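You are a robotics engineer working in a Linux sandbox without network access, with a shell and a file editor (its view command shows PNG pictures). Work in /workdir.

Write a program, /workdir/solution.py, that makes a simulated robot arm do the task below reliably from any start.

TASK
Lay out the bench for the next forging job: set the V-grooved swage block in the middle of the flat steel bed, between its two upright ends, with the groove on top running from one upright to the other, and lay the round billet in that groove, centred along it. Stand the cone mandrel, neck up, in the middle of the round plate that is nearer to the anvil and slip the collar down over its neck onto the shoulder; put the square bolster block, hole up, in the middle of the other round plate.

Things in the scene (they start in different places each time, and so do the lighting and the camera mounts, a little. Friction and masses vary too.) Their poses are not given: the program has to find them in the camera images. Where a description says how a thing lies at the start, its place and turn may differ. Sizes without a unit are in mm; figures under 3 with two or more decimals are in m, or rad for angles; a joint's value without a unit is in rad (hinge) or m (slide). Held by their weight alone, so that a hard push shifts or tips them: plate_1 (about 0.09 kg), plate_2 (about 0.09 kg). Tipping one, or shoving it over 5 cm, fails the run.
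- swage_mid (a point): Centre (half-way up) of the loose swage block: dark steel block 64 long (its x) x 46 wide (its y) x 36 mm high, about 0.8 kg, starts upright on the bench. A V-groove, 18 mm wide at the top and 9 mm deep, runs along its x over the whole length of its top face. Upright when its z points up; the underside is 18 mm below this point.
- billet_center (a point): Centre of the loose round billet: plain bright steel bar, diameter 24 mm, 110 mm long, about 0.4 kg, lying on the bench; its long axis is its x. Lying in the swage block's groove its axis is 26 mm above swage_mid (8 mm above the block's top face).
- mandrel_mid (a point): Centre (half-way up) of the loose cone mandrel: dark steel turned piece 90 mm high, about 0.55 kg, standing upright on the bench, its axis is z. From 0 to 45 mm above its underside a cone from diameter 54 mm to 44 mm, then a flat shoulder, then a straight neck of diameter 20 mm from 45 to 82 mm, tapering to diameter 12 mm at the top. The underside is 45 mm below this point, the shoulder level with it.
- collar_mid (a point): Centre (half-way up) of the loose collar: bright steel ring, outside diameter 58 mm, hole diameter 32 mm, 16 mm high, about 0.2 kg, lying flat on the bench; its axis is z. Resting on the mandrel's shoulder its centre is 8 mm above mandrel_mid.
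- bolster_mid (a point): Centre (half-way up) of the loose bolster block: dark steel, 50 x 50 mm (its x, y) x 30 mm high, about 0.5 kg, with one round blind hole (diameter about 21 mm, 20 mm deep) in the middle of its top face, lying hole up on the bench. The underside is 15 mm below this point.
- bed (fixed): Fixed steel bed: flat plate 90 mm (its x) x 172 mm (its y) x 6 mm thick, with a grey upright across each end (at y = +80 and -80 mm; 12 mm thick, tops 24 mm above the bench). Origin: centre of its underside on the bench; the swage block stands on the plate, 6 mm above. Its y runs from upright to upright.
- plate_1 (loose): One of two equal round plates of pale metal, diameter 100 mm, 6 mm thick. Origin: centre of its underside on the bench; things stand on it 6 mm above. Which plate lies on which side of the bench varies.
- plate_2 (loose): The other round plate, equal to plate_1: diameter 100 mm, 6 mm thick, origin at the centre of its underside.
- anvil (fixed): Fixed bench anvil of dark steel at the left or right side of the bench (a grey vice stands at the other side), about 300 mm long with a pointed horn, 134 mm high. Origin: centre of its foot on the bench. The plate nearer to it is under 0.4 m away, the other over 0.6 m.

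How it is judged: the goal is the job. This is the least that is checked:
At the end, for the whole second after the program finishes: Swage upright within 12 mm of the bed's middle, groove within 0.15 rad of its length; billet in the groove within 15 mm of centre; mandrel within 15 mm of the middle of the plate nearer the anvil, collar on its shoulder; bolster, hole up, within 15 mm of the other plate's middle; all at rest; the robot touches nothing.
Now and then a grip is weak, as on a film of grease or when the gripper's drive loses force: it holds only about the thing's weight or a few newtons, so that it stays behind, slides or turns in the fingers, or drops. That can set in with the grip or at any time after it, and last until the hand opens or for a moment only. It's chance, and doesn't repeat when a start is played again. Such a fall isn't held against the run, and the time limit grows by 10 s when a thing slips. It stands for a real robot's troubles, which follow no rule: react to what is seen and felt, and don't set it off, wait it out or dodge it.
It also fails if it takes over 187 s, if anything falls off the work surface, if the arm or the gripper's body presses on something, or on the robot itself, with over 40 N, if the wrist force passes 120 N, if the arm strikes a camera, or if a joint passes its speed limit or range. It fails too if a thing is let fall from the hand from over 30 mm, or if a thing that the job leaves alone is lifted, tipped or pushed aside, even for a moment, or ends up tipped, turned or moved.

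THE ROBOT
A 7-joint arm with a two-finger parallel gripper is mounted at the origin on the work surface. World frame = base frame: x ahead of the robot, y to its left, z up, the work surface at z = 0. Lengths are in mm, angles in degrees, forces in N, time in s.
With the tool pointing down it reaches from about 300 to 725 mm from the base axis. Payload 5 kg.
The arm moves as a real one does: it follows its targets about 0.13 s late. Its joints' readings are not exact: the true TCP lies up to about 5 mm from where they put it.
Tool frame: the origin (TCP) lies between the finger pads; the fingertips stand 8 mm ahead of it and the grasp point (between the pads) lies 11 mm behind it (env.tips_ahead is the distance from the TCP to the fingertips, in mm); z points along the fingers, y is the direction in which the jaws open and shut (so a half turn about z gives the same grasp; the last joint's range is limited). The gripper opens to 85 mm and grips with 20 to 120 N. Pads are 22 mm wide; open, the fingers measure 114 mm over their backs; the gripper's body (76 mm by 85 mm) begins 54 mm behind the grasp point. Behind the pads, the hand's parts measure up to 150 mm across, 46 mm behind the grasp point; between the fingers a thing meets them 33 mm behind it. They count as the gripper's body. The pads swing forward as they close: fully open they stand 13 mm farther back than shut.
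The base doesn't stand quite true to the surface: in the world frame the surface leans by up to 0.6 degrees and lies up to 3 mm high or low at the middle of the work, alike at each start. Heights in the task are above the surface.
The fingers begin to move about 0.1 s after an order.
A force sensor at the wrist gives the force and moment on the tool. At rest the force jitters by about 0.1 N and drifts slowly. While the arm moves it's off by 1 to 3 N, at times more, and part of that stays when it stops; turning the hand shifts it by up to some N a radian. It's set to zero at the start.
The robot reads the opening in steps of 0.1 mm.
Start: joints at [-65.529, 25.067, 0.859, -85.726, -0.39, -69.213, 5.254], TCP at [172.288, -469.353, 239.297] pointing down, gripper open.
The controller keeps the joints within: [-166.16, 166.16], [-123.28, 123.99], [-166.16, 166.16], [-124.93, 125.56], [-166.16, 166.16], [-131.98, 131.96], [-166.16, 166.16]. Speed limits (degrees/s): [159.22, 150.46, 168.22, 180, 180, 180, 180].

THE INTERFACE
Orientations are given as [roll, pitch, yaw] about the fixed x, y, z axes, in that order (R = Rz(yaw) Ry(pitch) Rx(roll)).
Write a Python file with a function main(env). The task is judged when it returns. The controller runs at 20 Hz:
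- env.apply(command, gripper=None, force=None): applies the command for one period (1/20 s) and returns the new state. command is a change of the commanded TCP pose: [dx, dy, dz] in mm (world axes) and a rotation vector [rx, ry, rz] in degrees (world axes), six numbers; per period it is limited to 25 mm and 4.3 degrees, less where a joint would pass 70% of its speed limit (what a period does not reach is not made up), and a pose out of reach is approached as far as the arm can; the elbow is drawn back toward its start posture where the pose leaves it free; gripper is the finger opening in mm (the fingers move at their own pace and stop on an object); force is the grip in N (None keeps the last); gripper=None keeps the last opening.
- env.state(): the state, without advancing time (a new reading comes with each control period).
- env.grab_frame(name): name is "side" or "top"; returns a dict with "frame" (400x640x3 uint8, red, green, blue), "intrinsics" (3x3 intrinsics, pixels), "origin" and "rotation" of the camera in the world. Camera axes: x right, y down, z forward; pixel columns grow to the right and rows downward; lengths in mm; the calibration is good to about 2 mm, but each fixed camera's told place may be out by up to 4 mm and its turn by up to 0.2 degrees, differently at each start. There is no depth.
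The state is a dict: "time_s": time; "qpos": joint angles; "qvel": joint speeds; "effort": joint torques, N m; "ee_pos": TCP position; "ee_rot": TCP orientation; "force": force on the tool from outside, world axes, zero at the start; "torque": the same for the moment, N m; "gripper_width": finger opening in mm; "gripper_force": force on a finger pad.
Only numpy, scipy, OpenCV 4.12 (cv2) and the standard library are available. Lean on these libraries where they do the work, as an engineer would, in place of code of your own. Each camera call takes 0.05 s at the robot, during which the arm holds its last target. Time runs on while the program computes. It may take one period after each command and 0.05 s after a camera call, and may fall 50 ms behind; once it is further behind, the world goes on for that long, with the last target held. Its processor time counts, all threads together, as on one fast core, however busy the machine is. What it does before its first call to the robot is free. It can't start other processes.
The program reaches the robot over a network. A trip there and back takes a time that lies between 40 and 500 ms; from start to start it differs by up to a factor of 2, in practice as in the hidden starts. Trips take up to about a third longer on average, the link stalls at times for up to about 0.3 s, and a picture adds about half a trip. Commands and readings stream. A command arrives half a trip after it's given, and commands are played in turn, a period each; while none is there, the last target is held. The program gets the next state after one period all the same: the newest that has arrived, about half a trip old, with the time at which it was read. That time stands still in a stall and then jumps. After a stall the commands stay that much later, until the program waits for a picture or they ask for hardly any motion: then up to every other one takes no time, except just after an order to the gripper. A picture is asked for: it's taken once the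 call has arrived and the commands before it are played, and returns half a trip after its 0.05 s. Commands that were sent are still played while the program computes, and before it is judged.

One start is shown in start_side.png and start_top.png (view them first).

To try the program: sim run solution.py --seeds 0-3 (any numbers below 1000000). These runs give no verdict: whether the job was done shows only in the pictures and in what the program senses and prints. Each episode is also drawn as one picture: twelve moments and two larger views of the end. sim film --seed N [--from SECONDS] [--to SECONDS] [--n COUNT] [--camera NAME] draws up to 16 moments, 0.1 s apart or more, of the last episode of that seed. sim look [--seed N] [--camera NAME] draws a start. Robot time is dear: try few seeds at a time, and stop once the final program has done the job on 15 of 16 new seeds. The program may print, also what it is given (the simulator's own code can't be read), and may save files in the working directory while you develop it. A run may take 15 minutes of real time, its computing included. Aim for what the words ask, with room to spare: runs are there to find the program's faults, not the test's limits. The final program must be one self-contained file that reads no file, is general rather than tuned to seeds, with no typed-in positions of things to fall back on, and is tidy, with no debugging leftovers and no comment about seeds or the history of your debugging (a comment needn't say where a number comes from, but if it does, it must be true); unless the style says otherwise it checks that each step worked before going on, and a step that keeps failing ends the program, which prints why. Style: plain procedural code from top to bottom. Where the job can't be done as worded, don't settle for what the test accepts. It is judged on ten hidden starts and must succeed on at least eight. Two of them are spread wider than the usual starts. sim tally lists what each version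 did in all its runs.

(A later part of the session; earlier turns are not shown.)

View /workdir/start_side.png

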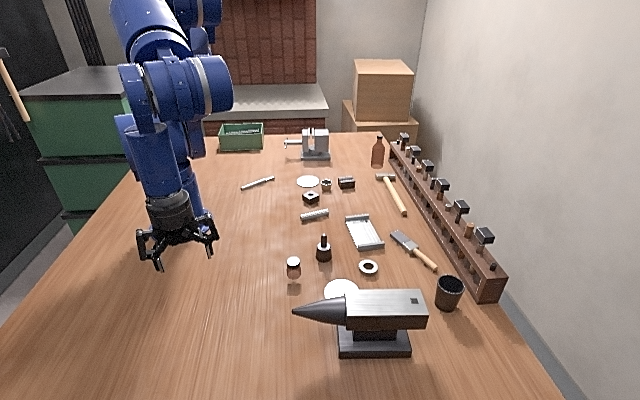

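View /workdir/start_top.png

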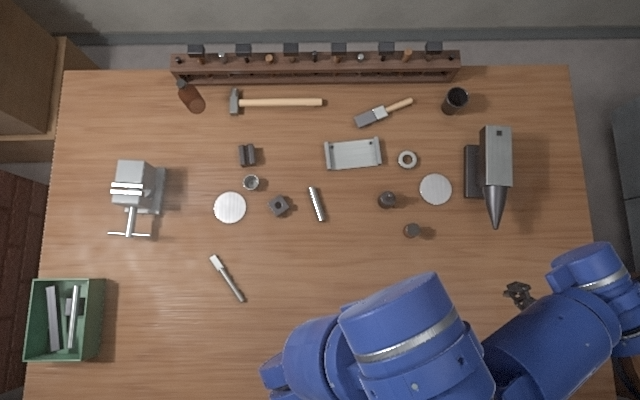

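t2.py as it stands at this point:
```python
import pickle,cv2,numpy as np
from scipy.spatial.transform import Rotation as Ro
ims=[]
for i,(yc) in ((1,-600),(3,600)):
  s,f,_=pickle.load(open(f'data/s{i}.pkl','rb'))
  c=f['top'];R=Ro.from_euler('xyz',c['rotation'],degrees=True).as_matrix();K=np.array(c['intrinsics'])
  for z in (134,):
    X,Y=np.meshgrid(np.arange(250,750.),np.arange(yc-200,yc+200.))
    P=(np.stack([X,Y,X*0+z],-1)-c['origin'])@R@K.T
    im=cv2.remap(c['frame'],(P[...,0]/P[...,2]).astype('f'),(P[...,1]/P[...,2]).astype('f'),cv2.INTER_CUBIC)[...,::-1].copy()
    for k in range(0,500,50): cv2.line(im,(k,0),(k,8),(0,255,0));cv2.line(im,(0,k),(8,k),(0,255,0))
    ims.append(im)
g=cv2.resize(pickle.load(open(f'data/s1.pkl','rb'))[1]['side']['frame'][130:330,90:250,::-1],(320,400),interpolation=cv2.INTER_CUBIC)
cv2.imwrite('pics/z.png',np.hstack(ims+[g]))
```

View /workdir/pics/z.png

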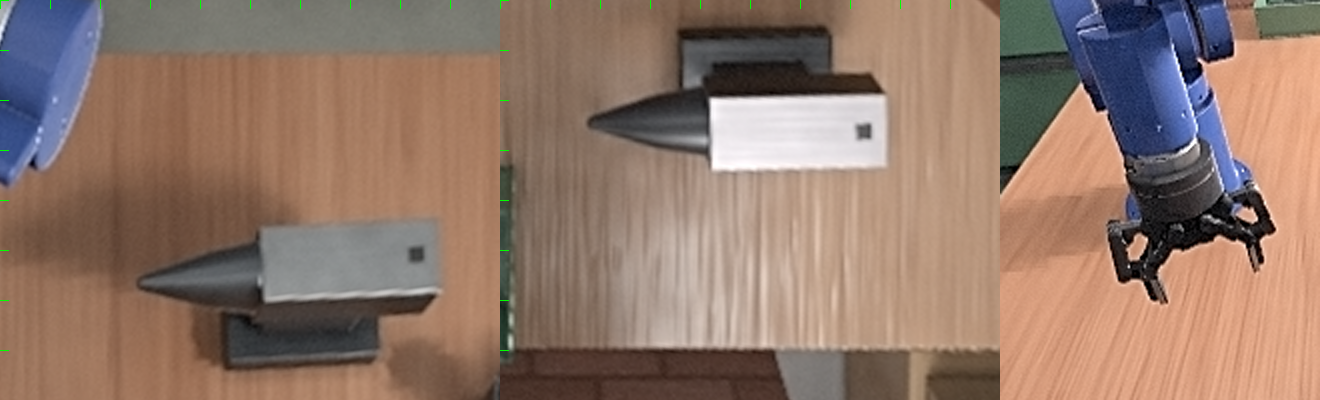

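```bash
cd /workdir; cat > vis.py <<'E'
import cv2
import numpy as np
from scipy import ndimage
from scipy.spatial import ConvexHull
from scipy.spatial.transform import Rotation

cv2.setNumThreads(1)

# ---------------------------------------------------------------- shapes
# A shape is a list of convex solids, with its origin in the middle of its underside.


def box(lx, ly, z0, z1, x=0.0, y=0.0):
    return np.array([(x + a * lx / 2, y + b * ly / 2, z)
                     for a in (-1, 1) for b in (-1, 1) for z in (z0, z1)])


def circle(diameter, z):
    a = np.linspace(0, 2 * np.pi, 24, endpoint=False)
    return np.c_[diameter / 2 * np.cos(a), diameter / 2 * np.sin(a), np.full(len(a), z)]


def cone(d0, z0, d1, z1):
    return np.vstack([circle(d0, z0), circle(d1, z1)])


def laid_down(solid, axis_height):
    """Turn a solid so that its z axis runs along x."""
    return solid[:, [2, 0, 1]] + (0, 0, axis_height)


def make_shape(solids, period, marks=(), hole=None):
    """Sample the edges of the solids, and the marks on their top, for matching with a picture.

    period is the turn after which the shape looks the same, 0 for a round one.
    """
    up = np.array([0.0, 0.0, 1.0])
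    edges = [(a, b, up, up, True) for line in marks for a, b in zip(line[:-1], line[1:])]
    for solid in solids:
        hull = ConvexHull(solid)
        for i, neighbours in enumerate(hull.neighbors):
            for k, j in enumerate(neighbours):
                n1, n2 = hull.equations[i, :3], hull.equations[j, :3]
                if i < j and n1 @ n2 < 0.999:
                    a, b = solid[np.delete(hull.simplices[i], k)]
                    edges.append((a, b, n1, n2, n1 @ n2 < 0.7))
    spacing = max(5.0, np.ptp(np.vstack(solids), axis=0).max() / 20)
    rows = []
    for a, b, n1, n2, sharp in edges:
        length = np.linalg.norm(b - a)
        n = max(1, round(length / spacing))
        rows += [np.r_[a + (b - a) * (k + 0.5) / n, (b - a) / n, n1, n2, sharp] for k in range(n)]
    rows = np.array(rows)
    return dict(solids=solids, period=period, hole=hole, height=np.vstack(solids)[:, 2].max(),
                points=rows[:, :3], tangents=rows[:, 3:6], normals1=rows[:, 6:9],
                normals2=rows[:, 9:12], sharp=rows[:, 12] > 0)


def ring(diameter, z):
    points = circle(diameter, z)
    return np.vstack([points, points[:1]])


SHAPES = {
    "swage": make_shape([box(64, 46, 0, 36)], 180,
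                        [np.array([(-32, y, 36), (32, y, 36.0)]) for y in (-9, 9)]),
    "bolster": make_shape([box(50, 50, 0, 30)], 90, [ring(21, 30)]),
    "mandrel": make_shape([cone(54, 0, 44, 45), np.vstack([cone(20, 45, 20, 82), circle(12, 90)])], 0),
    "collar": make_shape([cone(58, 0, 58, 16)], 0, [ring(32, 16)], hole=circle(32, 10)),
    "billet": make_shape([laid_down(cone(24, -55, 24, 55), 12)], 180),
    "plate": make_shape([cone(100, 0, 100, 6)], 0),
    "bed": make_shape([box(90, 172, 0, 6), box(90, 12, 6, 24, y=80), box(90, 12, 6, 24, y=-80)], 180),
    "anvil": make_shape([box(176, 74, 85, 134), laid_down(cone(66, -88, 6, -210), 105),
                         box(150, 110, 0, 20)], 360),
}

# ---------------------------------------------------------------- vision
# A pose is (x, y, z of the underside, yaw).

CELL = 3.0
GRID_X = np.arange(90, 810, CELL)
GRID_Y = np.arange(-780, 780, CELL)


def turn(yaw):
    c, s = np.cos(np.radians(yaw)), np.sin(np.radians(yaw))
    return np.array([[c, -s, 0], [s, c, 0], [0, 0, 1]])


def placed(points, pose):
    return points @ turn(pose[3]).T + pose[:3]


def make_view(shot):
    """Camera model, brightness gradient and a map of what lacks the wood's colour (1 = steel)."""
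    rgb = shot["frame"].astype(np.float32)
    grey = cv2.cvtColor(rgb, cv2.COLOR_RGB2GRAY)
    redness = rgb[..., 0] - rgb[..., 2]
    coarse = cv2.resize(redness, None, fx=1 / 8, fy=1 / 8, interpolation=cv2.INTER_AREA)
    wood = cv2.resize(cv2.GaussianBlur(ndimage.percentile_filter(coarse, 70, 9), (0, 0), 1), grey.shape[::-1])
    level = np.log(grey + 20)
    rotation = Rotation.from_euler("xyz", shot["rotation"], degrees=True).as_matrix()
    return dict(origin=np.array(shot["origin"]), matrix=np.array(shot["intrinsics"]) @ rotation.T,
                shift=np.zeros(2), level=level,
                steel=np.clip(1 - redness / np.maximum(wood, 15), 0, 1),
                gradient=np.dstack(np.gradient(level)[::-1]))


def project(view, points):
    p = (points - view["origin"]) @ view["matrix"].T
    return (p[..., :2] / p[..., 2:] + view["shift"]).astype(np.float32)


def on_plane(view, image, z):
    """The image as it falls on the grid at height z."""
    x, y = np.meshgrid(GRID_X, GRID_Y, indexing="ij")
    pixels = project(view, np.dstack([x, y, np.full(x.shape, z)]))
    return cv2.remap(image, pixels, None, cv2.INTER_LINEAR)


def edge_scores(view, shape, pose, offsets):
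    """How well the shape's visible edges lie on edges of the picture (0..1), for each offset."""
    rotation = turn(pose[3]).T
    points = placed(shape["points"], pose)
    to_eye = view["origin"] - points
    front1 = np.sum(shape["normals1"] @ rotation * to_eye, 1) > 0
    front2 = np.sum(shape["normals2"] @ rotation * to_eye, 1) > 0
    seen = np.where(shape["sharp"], front1 | front2, front1 != front2)
    points = points[seen]
    pixels = project(view, points)
    along = project(view, points + shape["tangents"][seen] @ rotation) - pixels
    length = np.linalg.norm(along, axis=1) + 1e-6
    shifts = project(view, pose[:3] + offsets) - project(view, pose[:3])
    g = cv2.remap(view["gradient"], pixels + shifts[:, None], None, cv2.INTER_LINEAR)
    across = np.abs(g[..., 0] * along[:, 1] - g[..., 1] * along[:, 0]) / length
    size = np.hypot(g[..., 0], g[..., 1]) + 1e-6
    return (across / size) ** 4 * size / (size + 0.06) @ length / length.sum()


def square_offsets(reach, step):
    s = np.arange(-reach, reach + step / 2, step)
    return np.array([(x, y, 0) for x in s for y in s])


def fit(views, shape, pose, reach=6, swing=12):
    """Search around a pose, coarsely and then finely, for the best edge score over the views."""
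    for offsets, turns in ((square_offsets(reach, 2), np.arange(-swing, swing + 1, 4)),
                           (square_offsets(2, 0.5), np.arange(-3, 3.1, 1))):
        turns = turns if shape["period"] else [0]
        scores = np.array([np.mean([edge_scores(v, shape, pose + (0, 0, 0, t), offsets) for v in views], 0)
                           for t in turns])
        i, j = np.unravel_index(scores.argmax(), scores.shape)
        pose = pose + np.r_[offsets[j], turns[i]]
    return pose, scores.max()


def outline_matches(view, shape, image, count):
    """The best places for the shape's outline in a foreground image, as (correlation, pose)."""
    z = 0.7 * shape["height"]
    plan = on_plane(view, image, z)
    half = int(np.linalg.norm(np.vstack(shape["solids"])[:, :2], axis=1).max() / CELL) + 5
    yaws = np.arange(0, shape["period"] or 1, 10)
    maps = []
    for yaw in yaws:
        outline = np.zeros((2 * half + 1, 2 * half + 1), np.uint8)
        for solid, value in [(s, 255) for s in shape["solids"]] + [(shape["hole"], 0)]:
            if solid is not None:
                corners = ((solid @ turn(yaw).T)[:, 1::-1] / CELL + half) * 16
                cv2.fillConvexPoly(outline, cv2.convexHull(corners.astype(np.int32)), value, cv2.LINE_8, 4)
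        near = cv2.dilate(outline, cv2.getStructuringElement(cv2.MORPH_ELLIPSE, (9, 9))) > 0
        inside = (outline > 0).astype(np.float32)
        around = (near & (outline == 0)).astype(np.float32)
        maps.append(cv2.filter2D(plan, -1, inside / inside.sum() - around / around.sum()))
    best, best_yaw = np.max(maps, 0), np.argmax(maps, 0)
    peaks = np.argwhere(best == ndimage.maximum_filter(best, 11))
    peaks = peaks[np.argsort(-best[tuple(peaks.T)])[:count]]
    return [(best[i, j], np.array([GRID_X[i], GRID_Y[j], 0, yaws[best_yaw[i, j]]])) for i, j in peaks]


def align_side(top, side, landmarks):
    """Shift the side picture so that it agrees with the top one on the given (shape, pose) pairs."""
    offsets = np.array([(x, 0, z) for x in np.arange(-16, 16.1, 1) for z in np.arange(-16, 16.1, 1)])
    best = offsets[sum(edge_scores(side, s, p, offsets) for s, p in landmarks).argmax()]
    side["origin"] = side["origin"] - best
    return best
E
cat > t3.py <<'E'
import pickle,time,sys
from vis import *
ims=[];ims2=[]
def draw(im,view,shape,pose,col,sc,off):
    for s in shape['solids']:
        h=cv2.convexHull((((project(view,placed(s,pose))+.5-off)*sc-.5)*16).astype(np.int32))
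        cv2.polylines(im,[h],True,col,1,cv2.LINE_AA,4)
COL=dict(swage=(0,0,255),bolster=(0,255,0),mandrel=(255,0,0),collar=(0,255,255),billet=(255,0,255),plate=(255,255,0),bed=(255,255,0),anvil=(255,255,255))
if __name__=='__main__':
 for i in range(24):
    s,f,_=pickle.load(open(f'data/s{i}.pkl','rb'))
    t=time.process_time()
    top,side=make_view(f['top']),make_view(f['side'])
    res={};line=''
    for n in ('plate','bed','anvil','swage','bolster','mandrel','collar','billet'):
        if n=='swage': b=align_side(top,side,[(SHAPES[k],p) for k in ('plate','bed') for p in res[k]]); line+=f' side{b}\n'
        c=[]
        for m,p in outline_matches(top,SHAPES[n],top['steel'],3 if n in('bed','anvil') else 8):
            p,e=fit([top] if n in('plate','bed','anvil') else [top,side],SHAPES[n],p,reach=12 if n in('anvil','mandrel') else 6)
            o=np.zeros((1,3))
            c.append((m+2*e,m,edge_scores(top,SHAPES[n],p,o)[0],edge_scores(side,SHAPES[n],p,o)[0],p))
        c.sort(key=lambda a:-a[0]); k=2 if n=='plate' else 1
        res[n]=[a[4] for a in c[:k]]
        line+=' %s[%.2f %.2f %.2f|%.2f %.2f %.2f]'%(n[:3],*c[k-1][1:4],*c[k][1:4])
    print(i,'%.1f'%(time.process_time()-t),line)
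    im=cv2.resize(f['top']['frame'][90:290,70:570,::-1],None,fx=2,fy=2,interpolation=cv2.INTER_CUBIC)
    for n in res:
        for p in res[n]: draw(im,top,SHAPES[n],p,COL[n],2,np.array([70,90]))
    ims.append(im)
 for k in range(3): cv2.imwrite(f'pics/m{k}.png',np.vstack([np.hstack(ims[8*k+2*r:8*k+2*r+2]) for r in range(4)]))
E
OMP_NUM_THREADS=1 python3 t3.py
```

View /workdir/pics/m0.png

```text
0 5.5  pla[0.66 0.75 0.45|0.46 0.31 0.27] bed[0.70 0.60 0.32|0.52 0.37 0.11] anv[0.47 0.37 0.44|0.57 0.28 0.18] side[-6.  0.  0.]
 swa[0.61 0.51 0.62|0.58 0.29 0.43] bol[0.60 0.56 0.76|0.53 0.34 0.46] man[0.52 0.57 0.61|0.61 0.35 0.30] col[0.40 0.72 0.45|0.32 0.38 0.41] bil[0.50 0.44 0.57|0.53 0.54 0.41]
1 5.7  pla[0.69 0.73 0.38|0.48 0.33 0.31] bed[0.74 0.56 0.41|0.50 0.37 0.21] anv[0.45 0.33 0.26|0.54 0.28 0.19] side[  4.   0. -13.]
 swa[0.57 0.59 0.60|0.58 0.27 0.52] bol[0.60 0.58 0.73|0.50 0.37 0.55] man[0.52 0.51 0.57|0.49 0.52 0.27] col[0.41 0.78 0.59|0.34 0.35 0.42] bil[0.54 0.61 0.42|0.50 0.57 0.32]
2 4.8  pla[0.69 0.73 0.48|0.47 0.28 0.00] bed[0.68 0.57 0.45|0.51 0.30 0.08] anv[0.58 0.27 0.20|0.49 0.23 0.29] side[-4.  0.  2.]
 swa[0.57 0.56 0.70|0.56 0.39 0.41] bol[0.58 0.65 0.63|0.50 0.43 0.41] man[0.50 0.54 0.68|0.58 0.40 0.29] col[0.38 0.66 0.70|0.33 0.47 0.48] bil[0.49 0.54 0.56|0.48 0.47 0.39]
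3 5.9  pla[0.70 0.76 0.62|0.44 0.29 0.24] bed[0.66 0.56 0.46|0.51 0.31 0.27] anv[0.56 0.26 0.19|0.48 0.24 0.26] side[ 0.  0. -3.]
 swa[0.62 0.56 0.70|0.58 0.35 0.45] bol[0.61 0.65 0.68|0.55 0.33 0.52] man[0.49 0.59 0.61|0.58 0.40 0.35] col[0.39 0.75 0.78|0.33 0.47 0.46] bil[0.49 0.51 0.70|0.47 0.43 0.47]
4 4.7  pla[0.65 0.78 0.64|0.42 0.37 0.15] bed[0.69 0.55 0.47|0.52 0.29 0.07] anv[0.47 0.36 0.27|0.55 0.26 0.16] side[-1.  0.  1.]
 swa[0.62 0.48 0.65|0.58 0.42 0.30] bol[0.60 0.69 0.58|0.55 0.25 0.52] man[0.49 0.62 0.63|0.50 0.46 0.37] col[0.43 0.72 0.76|0.31 0.43 0.43] bil[0.53 0.51 0.57|0.50 0.42 0.50]
5 5.5  pla[0.69 0.80 0.66|0.59 0.31 0.19] bed[0.71 0.55 0.51|0.60 0.30 0.17] anv[0.58 0.27 0.23|0.50 0.19 0.00] side[0. 0. 3.]
 swa[0.59 0.60 0.54|0.56 0.39 0.42] bol[0.59 0.63 0.68|0.53 0.39 0.49] man[0.47 0.49 0.68|0.56 0.45 0.26] col[0.39 0.72 0.76|0.33 0.43 0.48] bil[0.52 0.58 0.54|0.40 0.40 0.48]
6 6.0  pla[0.71 0.70 0.31|0.44 0.35 0.16] bed[0.64 0.60 0.41|0.50 0.27 0.17] anv[0.55 0.29 0.21|0.46 0.24 0.31] side[1. 0. 5.]
 swa[0.51 0.48 0.64|0.48 0.38 0.43] bol[0.48 0.61 0.71|0.45 0.27 0.47] man[0.42 0.45 0.54|0.44 0.47 0.28] col[0.39 0.71 0.36|0.27 0.41 0.46] bil[0.49 0.65 0.53|0.36 0.46 0.53]
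7 4.9  pla[0.71 0.76 0.42|0.47 0.31 0.18] bed[0.69 0.57 0.39|0.52 0.37 0.08] anv[0.57 0.23 0.18|0.48 0.22 0.11] side[-3.  0.  2.]
 swa[0.61 0.56 0.61|0.58 0.41 0.38] bol[0.59 0.62 0.64|0.57 0.30 0.45] man[0.51 0.53 0.66|0.45 0.51 0.31] col[0.41 0.71 0.76|0.34 0.42 0.44] bil[0.51 0.54 0.52|0.43 0.51 0.59]
8 4.5  pla[0.69 0.79 0.54|0.46 0.31 0.00] bed[0.70 0.56 0.40|0.54 0.32 0.17] anv[0.58 0.28 0.14|0.49 0.24 0.00] side[-1.  0. -3.]
 swa[0.64 0.58 0.55|0.59 0.36 0.32] bol[0.63 0.64 0.60|0.55 0.42 0.44] man[0.50 0.57 0.57|0.51 0.54 0.27] col[0.46 0.80 0.71|0.33 0.37 0.39] bil[0.57 0.50 0.42|0.55 0.49 0.41]
9 5.9  pla[0.59 0.77 0.39|0.48 0.29 0.18] bed[0.68 0.57 0.30|0.51 0.33 0.08] anv[0.57 0.27 0.20|0.46 0.21 0.00] side[-10.   0.   2.]
 swa[0.57 0.60 0.52|0.56 0.39 0.30] bol[0.58 0.63 0.62|0.52 0.33 0.47] man[0.47 0.55 0.64|0.47 0.54 0.36] col[0.39 0.78 0.72|0.32 0.39 0.35] bil[0.51 0.59 0.38|0.49 0.45 0.40]
10 5.4  pla[0.68 0.75 0.30|0.43 0.34 0.13] bed[0.71 0.45 0.51|0.51 0.28 0.06] anv[0.56 0.24 0.14|0.47 0.23 0.29] side[-3.  0.  9.]
 swa[0.58 0.54 0.64|0.51 0.31 0.39] bol[0.53 0.60 0.55|0.52 0.38 0.33] man[0.43 0.43 0.52|0.58 0.37 0.26] col[0.43 0.72 0.67|0.29 0.37 0.43] bil[0.51 0.45 0.41|0.49 0.51 0.36]
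11 4.8  pla[0.64 0.69 0.45|0.41 0.39 0.08] bed[0.65 0.61 0.40|0.49 0.28 0.12] anv[0.56 0.26 0.12|0.47 0.26 0.28] side[4. 0. 4.]
 swa[0.59 0.59 0.56|0.55 0.34 0.38] bol[0.56 0.59 0.66|0.52 0.43 0.45] man[0.51 0.49 0.57|0.56 0.42 0.26] col[0.38 0.72 0.63|0.31 0.41 0.34] bil[0.48 0.50 0.46|0.48 0.42 0.47]
12 4.4  pla[0.60 0.77 0.38|0.48 0.38 0.22] bed[0.69 0.66 0.41|0.52 0.36 0.15] anv[0.47 0.42 0.41|0.58 0.31 0.19] side[-4.  0.  1.]
 swa[0.59 0.54 0.65|0.55 0.35 0.46] bol[0.55 0.59 0.70|0.51 0.30 0.52] man[0.52 0.47 0.67|0.58 0.40 0.28] col[0.37 0.70 0.75|0.23 0.49 0.50] bil[0.53 0.63 0.59|0.49 0.48 0.38]
13 4.6  pla[0.68 0.76 0.44|0.48 0.32 0.27] bed[0.67 0.62 0.41|0.50 0.36 0.12] anv[0.56 0.29 0.19|0.46 0.19 0.01] side[-6.  0.  2.]
 swa[0.51 0.47 0.63|0.54 0.36 0.40] bol[0.55 0.59 0.62|0.46 0.45 0.35] man[0.45 0.44 0.65|0.46 0.54 0.30] col[0.39 0.77 0.75|0.31 0.42 0.48] bil[0.52 0.57 0.52|0.46 0.54 0.29]
14 4.5  pla[0.69 0.73 0.80|0.45 0.36 0.45] bed[0.69 0.61 0.48|0.53 0.33 0.26] anv[0.59 0.34 0.26|0.49 0.26 0.25] side[ 0.  0. -7.]
 swa[0.54 0.49 0.70|0.55 0.28 0.44] bol[0.59 0.50 0.56|0.59 0.28 0.48] man[0.49 0.56 0.69|0.61 0.42 0.32] col[0.41 0.80 0.80|0.31 0.42 0.47] bil[0.52 0.57 0.59|0.50 0.52 0.45]
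15 6.0  pla[0.62 0.69 0.64|0.44 0.40 0.20] bed[0.66 0.55 0.55|0.49 0.30 0.12] anv[0.44 0.35 0.28|0.54 0.29 0.16] side[ 0.  0. -2.]
 swa[0.48 0.56 0.50|0.47 0.36 0.40] bol[0.48 0.58 0.70|0.44 0.37 0.50] man[0.42 0.47 0.60|0.51 0.39 0.26] col[0.38 0.72 0.70|0.26 0.36 0.46] bil[0.44 0.51 0.58|0.44 0.51 0.35]
16 6.7  pla[0.70 0.72 0.52|0.43 0.36 0.14] bed[0.69 0.60 0.49|0.56 0.31 0.18] anv[0.47 0.42 0.44|0.57 0.33 0.21] side[-2.  0. -4.]
 swa[0.62 0.53 0.56|0.55 0.31 0.49] bol[0.57 0.45 0.70|0.56 0.29 0.43] man[0.44 0.57 0.69|0.48 0.51 0.33] col[0.42 0.67 0.54|0.32 0.37 0.47] bil[0.50 0.42 0.51|0.48 0.46 0.45]
17 7.2  pla[0.72 0.74 0.74|0.45 0.29 0.00] bed[0.68 0.60 0.48|0.52 0.34 0.17] anv[0.56 0.32 0.18|0.48 0.25 0.14] side[ 1.  0. -4.]
 swa[0.53 0.54 0.62|0.49 0.32 0.45] bol[0.52 0.52 0.65|0.47 0.26 0.55] man[0.45 0.43 0.66|0.45 0.50 0.29] col[0.40 0.66 0.75|0.28 0.36 0.45] bil[0.45 0.58 0.55|0.54 0.48 0.48]
18 6.7  pla[0.70 0.71 0.45|0.44 0.39 0.08] bed[0.72 0.58 0.61|0.51 0.27 0.19] anv[0.45 0.45 0.28|0.58 0.30 0.23] side[-2.  0.  7.]
 swa[0.59 0.59 0.70|0.59 0.39 0.38] bol[0.62 0.65 0.64|0.53 0.52 0.45] man[0.50 0.56 0.68|0.58 0.43 0.28] col[0.40 0.67 0.64|0.35 0.44 0.56] bil[0.51 0.48 0.63|0.43 0.50 0.40]
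19 6.4  pla[0.69 0.76 0.60|0.42 0.43 0.28] bed[0.65 0.52 0.38|0.49 0.28 0.25] anv[0.45 0.42 0.40|0.54 0.29 0.18] side[-2.  0. -2.]
 swa[0.52 0.49 0.66|0.55 0.33 0.41] bol[0.57 0.63 0.66|0.46 0.23 0.54] man[0.47 0.43 0.30|0.42 0.42 0.32] col[0.36 0.57 0.74|0.31 0.39 0.48] bil[0.45 0.58 0.46|0.44 0.58 0.47]
20 5.9  pla[0.61 0.73 0.51|0.45 0.30 0.22] bed[0.72 0.58 0.50|0.53 0.33 0.21] anv[0.59 0.27 0.14|0.49 0.21 0.00] side[ 0.  0. -3.]
 swa[0.59 0.51 0.65|0.57 0.35 0.44] bol[0.61 0.54 0.73|0.52 0.33 0.52] man[0.43 0.46 0.66|0.62 0.45 0.26] col[0.43 0.72 0.75|0.32 0.36 0.51] bil[0.52 0.47 0.55|0.51 0.48 0.48]
21 5.2  pla[0.66 0.61 0.23|0.43 0.32 0.03] bed[0.66 0.52 0.25|0.53 0.28 0.22] anv[0.50 0.30 0.28|0.54 0.26 0.28] side[-6.  0. -6.]
 swa[0.47 0.56 0.66|0.50 0.23 0.45] bol[0.51 0.53 0.68|0.42 0.38 0.48] man[0.42 0.51 0.63|0.50 0.41 0.28] col[0.38 0.67 0.76|0.29 0.38 0.45] bil[0.46 0.51 0.62|0.44 0.44 0.40]
22 7.0  pla[0.72 0.70 0.37|0.50 0.39 0.43] bed[0.67 0.63 0.41|0.51 0.31 0.09] anv[0.59 0.30 0.20|0.46 0.25 0.29] side[-1.  0.  4.]
 swa[0.59 0.56 0.52|0.59 0.22 0.41] bol[0.62 0.50 0.67|0.51 0.37 0.46] man[0.51 0.54 0.61|0.60 0.43 0.23] col[0.44 0.64 0.53|0.35 0.38 0.40] bil[0.52 0.53 0.57|0.53 0.49 0.31]
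23 5.1  pla[0.68 0.77 0.55|0.45 0.42 0.24] bed[0.67 0.56 0.39|0.50 0.28 0.19] anv[0.57 0.28 0.20|0.47 0.27 0.27] side[-6.  0.  1.]
 swa[0.57 0.55 0.60|0.58 0.41 0.40] bol[0.59 0.60 0.73|0.51 0.39 0.51] man[0.51 0.52 0.66|0.47 0.54 0.32] col[0.43 0.74 0.71|0.33 0.40 0.45] bil[0.52 0.51 0.63|0.48 0.63 0.44]
```

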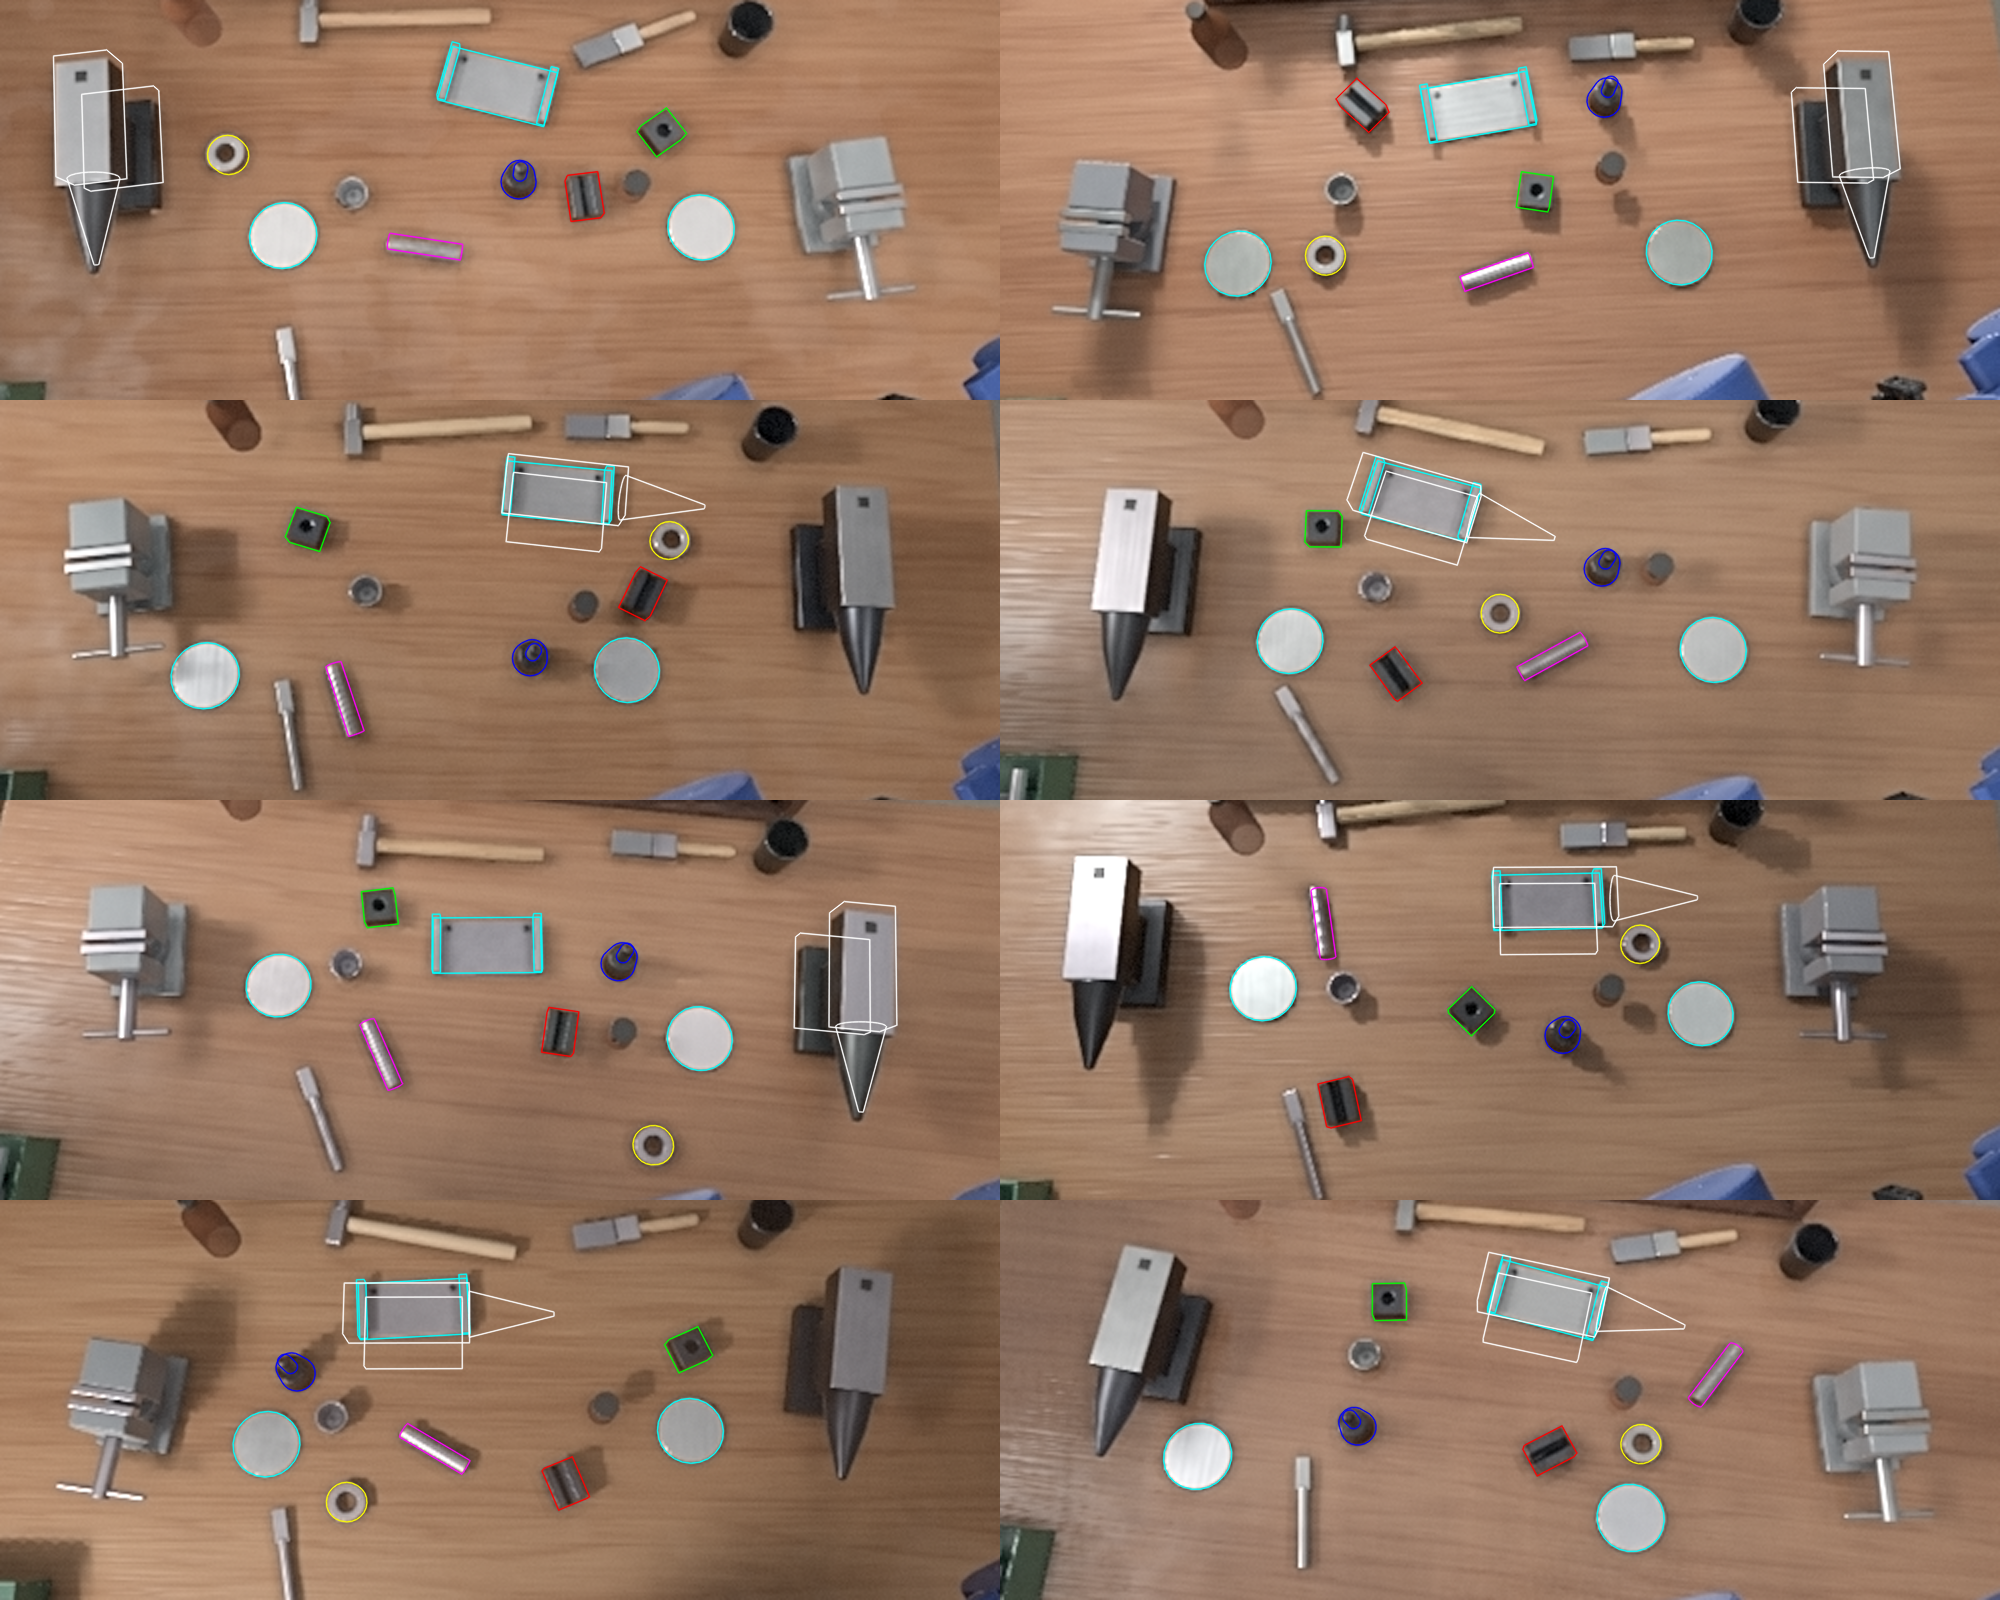

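```bash
cd /workdir; python3 - <<'E'
s=open('vis.py').read()
s=s.replace('''make_shape([box(176, 74, 85, 134), laid_down(cone(66, -88, 6, -210), 105),
                         box(150, 110, 0, 20)], 360)''','''make_shape([box(176, 74, 130, 134), laid_down(cone(66, -88, 6, -210), 110)], 360)''')
s=s.replace('''    z = 0.7 * shape["height"]
''','''    z = np.vstack(shape["solids"])[:, 2].mean() * 0.5 + shape["height"] * 0.5
''')
s=s.replace('''def align_side''','''def overlap(view, shape, pose, image):
    """Intersection over union of the shape's outline and the foreground patches it lies on."""
    outline = silhouette(view, shape, pose) > 0
    _, labels = cv2.connectedComponents((image > 0.55).astype(np.uint8))
    hits = np.bincount(labels[outline], minlength=2)
    hits[0] = 0
    patch = labels == hits.argmax()
    return (outline & patch).sum() / (outline | patch).sum()


def silhouette(view, shape, pose):
    mask = np.zeros(view["level"].shape, np.uint8)
    for solid in shape["solids"]:
        corners = (project(view, placed(solid, pose)) * 16).astype(np.int32)
        cv2.fillConvexPoly(mask, cv2.convexHull(corners), 1, cv2.LINE_8, 4)
    return mask


def align_side''')
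open('vis.py','w').write(s)
s=open('t3.py').read()
s=s.replace("c.append((m+2*e,m,","iou=overlap(top,SHAPES[n],p,top['steel']);c.append((m+2*e+iou*.5,m,")
s=s.replace("[0],p))","[0],p,iou))")
s=s.replace("line+=' %s[%.2f %.2f %.2f|%.2f %.2f %.2f]'%(n[:3],*c[k-1][1:4],*c[k][1:4])","line+=' %s[%.2f %.2f %.2f %.2f|%.2f %.2f %.2f %.2f @%d,%d]'%(n[:3],*c[k-1][1:4],c[k-1][5],*c[k][1:4],c[k][5],*c[k][4][:2]) if n in('anvil','billet','mandrel') else ' %.2f'%(c[k-1][0]-c[k][0])")
s=s.replace("3 if n in('bed','anvil') else 8","5 if n in('bed','anvil') else 8").replace("side{b}\\n","")
open('t3.py','w').write(s)
E
OMP_NUM_THREADS=1 python3 t3.py
```

View /workdir/pics/m2.png

```text
0 6.2  1.34 0.90 anv[0.55 0.77 0.65 0.64|0.48 0.40 0.11 0.65 @665,-31]  0.52 0.61 man[0.52 0.56 0.62 0.63|0.60 0.35 0.30 0.55 @534,190] 0.47 bil[0.50 0.44 0.57 0.67|0.52 0.54 0.41 0.51 @283,287]
1 5.1  1.21 0.89 anv[0.46 0.60 0.19 0.64|0.44 0.38 0.13 0.62 @637,22]  0.46 0.48 man[0.52 0.52 0.38 0.65|0.49 0.52 0.27 0.78 @455,256] 0.64 bil[0.54 0.61 0.42 0.84|0.50 0.57 0.32 0.65 @813,228]
2 5.7  1.37 0.99 anv[0.49 0.70 0.39 0.63|0.48 0.46 0.17 0.63 @666,-121]  0.53 0.55 man[0.50 0.54 0.68 0.69|0.58 0.40 0.29 0.59 @538,176] 0.42 bil[0.49 0.54 0.56 0.70|0.48 0.44 0.51 0.34 @348,280]
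3 6.5  1.45 0.91 anv[0.53 0.78 0.40 0.65|0.50 0.36 0.13 0.62 @629,129]  0.62 0.49 man[0.49 0.59 0.61 0.62|0.44 0.47 0.35 0.77 @490,2] 0.63 bil[0.49 0.51 0.70 0.82|0.47 0.43 0.47 0.47 @321,297]
4 5.8  1.39 0.95 anv[0.50 0.73 0.43 0.66|0.47 0.43 0.32 0.57 @571,-520]  0.55 0.61 man[0.49 0.61 0.50 0.61|0.51 0.46 0.37 0.52 @335,-243] 0.77 bil[0.53 0.51 0.57 0.81|0.50 0.42 0.50 0.49 @349,253]
5 4.9  1.31 0.87 anv[0.60 0.78 0.60 0.67|0.49 0.37 0.26 0.65 @637,-79]  0.41 0.56 man[0.47 0.49 0.68 0.71|0.48 0.46 0.33 0.70 @608,-241] 0.68 bil[0.52 0.58 0.54 0.63|0.43 0.42 0.39 0.63 @787,-178]
6 5.8  1.31 1.04 anv[0.53 0.70 0.33 0.67|0.46 0.39 0.13 0.64 @638,110]  0.43 0.53 man[0.42 0.45 0.55 0.56|0.45 0.47 0.28 0.69 @374,203] 0.28 bil[0.49 0.65 0.53 0.83|0.42 0.61 0.31 0.44 @259,279]
7 4.6  1.37 0.83 anv[0.53 0.76 0.71 0.64|0.52 0.51 0.62 0.60 @557,528]  0.51 0.56 man[0.51 0.53 0.66 0.62|0.45 0.51 0.31 0.74 @487,-218] 0.60 bil[0.51 0.54 0.52 0.79|0.43 0.51 0.59 0.46 @298,262]
8 4.7  1.52 0.93 anv[0.52 0.78 0.46 0.68|0.51 0.53 0.36 0.61 @559,526]  0.57 0.53 man[0.52 0.54 0.27 0.78|0.50 0.33 0.60 0.53 @698,147] 0.90 bil[0.56 0.49 0.41 0.66|0.57 0.50 0.42 0.55 @260,337]
9 5.4  1.29 0.89 anv[0.52 0.77 0.31 0.66|0.46 0.42 0.24 0.65 @636,-5]  0.56 0.45 man[0.47 0.55 0.64 0.70|0.48 0.54 0.36 0.78 @423,58] 0.82 bil[0.51 0.59 0.38 0.75|0.49 0.45 0.40 0.64 @810,-134]
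10 5.3  1.44 0.81 anv[0.52 0.66 0.28 0.64|0.46 0.50 0.13 0.62 @583,-526]  0.63 0.43 man[0.43 0.43 0.51 0.60|0.48 0.49 0.25 0.80 @441,-102] 0.72 bil[0.49 0.51 0.36 0.63|0.51 0.45 0.41 0.50 @317,309]
11 4.7  1.16 1.01 anv[0.50 0.74 0.30 0.62|0.47 0.54 0.25 0.59 @543,-554]  0.57 0.47 man[0.51 0.49 0.57 0.70|0.47 0.50 0.25 0.83 @501,-65] 0.73 bil[0.48 0.50 0.46 0.61|0.48 0.55 0.34 0.54 @278,282]
12 4.7  1.13 1.04 anv[0.53 0.78 0.54 0.61|0.52 0.56 0.56 0.59 @593,519]  0.44 0.58 man[0.52 0.47 0.67 0.73|0.58 0.40 0.28 0.53 @571,262] 0.67 bil[0.52 0.63 0.59 0.86|0.49 0.48 0.38 0.65 @813,-182]
13 5.1  1.33 0.95 anv[0.43 0.72 0.69 0.57|0.50 0.46 0.22 0.64 @631,-84]  0.36 0.56 man[0.45 0.44 0.65 0.66|0.46 0.54 0.30 0.54 @550,88] 0.73 bil[0.52 0.57 0.52 0.85|0.46 0.55 0.26 0.54 @309,259]
14 5.4  1.25 1.00 anv[0.49 0.80 0.48 0.68|0.50 0.55 0.40 0.61 @563,552]  0.51 0.41 man[0.49 0.56 0.69 0.65|0.60 0.42 0.32 0.66 @441,248] 0.84 bil[0.52 0.57 0.59 0.80|0.50 0.52 0.45 0.56 @815,235]
15 6.4  1.09 0.92 anv[0.49 0.72 0.63 0.65|0.47 0.46 0.22 0.65 @614,-5]  0.38 0.45 man[0.42 0.46 0.61 0.57|0.47 0.29 0.35 0.79 @618,-171] 0.71 bil[0.44 0.51 0.58 0.57|0.44 0.51 0.35 0.64 @803,201]
16 4.9  1.25 0.98 anv[0.55 0.78 0.58 0.66|0.53 0.57 0.54 0.60 @586,520]  0.44 0.47 man[0.43 0.57 0.68 0.67|0.55 0.29 0.39 0.81 @521,-188] 0.46 bil[0.50 0.42 0.51 0.54|0.48 0.46 0.45 0.49 @292,297]
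17 4.4  1.47 0.94 anv[0.54 0.67 0.52 0.65|0.50 0.40 0.16 0.64 @607,-146]  0.50 0.43 man[0.45 0.43 0.66 0.67|0.46 0.50 0.29 0.56 @467,172] 0.68 bil[0.45 0.58 0.55 0.38|0.54 0.48 0.51 0.47 @264,325]
18 4.6  1.25 0.98 anv[0.47 0.53 0.35 0.57|0.52 0.39 0.24 0.65 @653,37]  0.59 0.48 man[0.50 0.54 0.67 0.74|0.58 0.42 0.29 0.59 @564,226] 0.45 bil[0.51 0.48 0.63 0.74|0.43 0.50 0.40 0.39 @226,313]
19 4.6  1.14 0.76 anv[0.47 0.79 0.61 0.64|0.46 0.49 0.41 0.57 @569,-525]  0.45 0.74 man[0.55 0.31 0.29 0.73|0.47 0.43 0.30 0.59 @573,193] 0.43 bil[0.44 0.58 0.47 0.47|0.40 0.67 0.39 0.41 @266,154]
20 5.6  1.23 0.93 anv[0.56 0.79 0.50 0.66|0.48 0.39 0.11 0.64 @654,73]  0.42 0.54 man[0.43 0.46 0.66 0.59|0.50 0.52 0.26 0.79 @602,-148] 0.71 bil[0.52 0.47 0.55 0.72|0.51 0.48 0.48 0.47 @305,252]
21 6.2  1.24 0.81 anv[0.57 0.72 0.35 0.65|0.47 0.42 0.23 0.65 @612,58]  0.57 0.53 man[0.42 0.51 0.63 0.61|0.50 0.41 0.28 0.62 @554,71] 0.65 bil[0.46 0.51 0.62 0.65|0.44 0.44 0.40 0.48 @284,316]
22 5.6  1.11 1.08 anv[0.51 0.75 0.34 0.62|0.47 0.44 0.19 0.54 @535,-554]  0.51 0.55 man[0.51 0.54 0.61 0.72|0.60 0.43 0.23 0.65 @502,229] 0.48 bil[0.52 0.53 0.57 0.63|0.53 0.49 0.31 0.54 @276,299]
23 5.1  1.12 0.90 anv[0.50 0.69 0.42 0.64|0.47 0.53 0.35 0.61 @558,-552]  0.42 0.56 man[0.51 0.52 0.66 0.70|0.48 0.54 0.32 0.63 @480,71] 0.71 bil[0.52 0.51 0.63 0.55|0.48 0.63 0.44 0.44 @246,232]
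```

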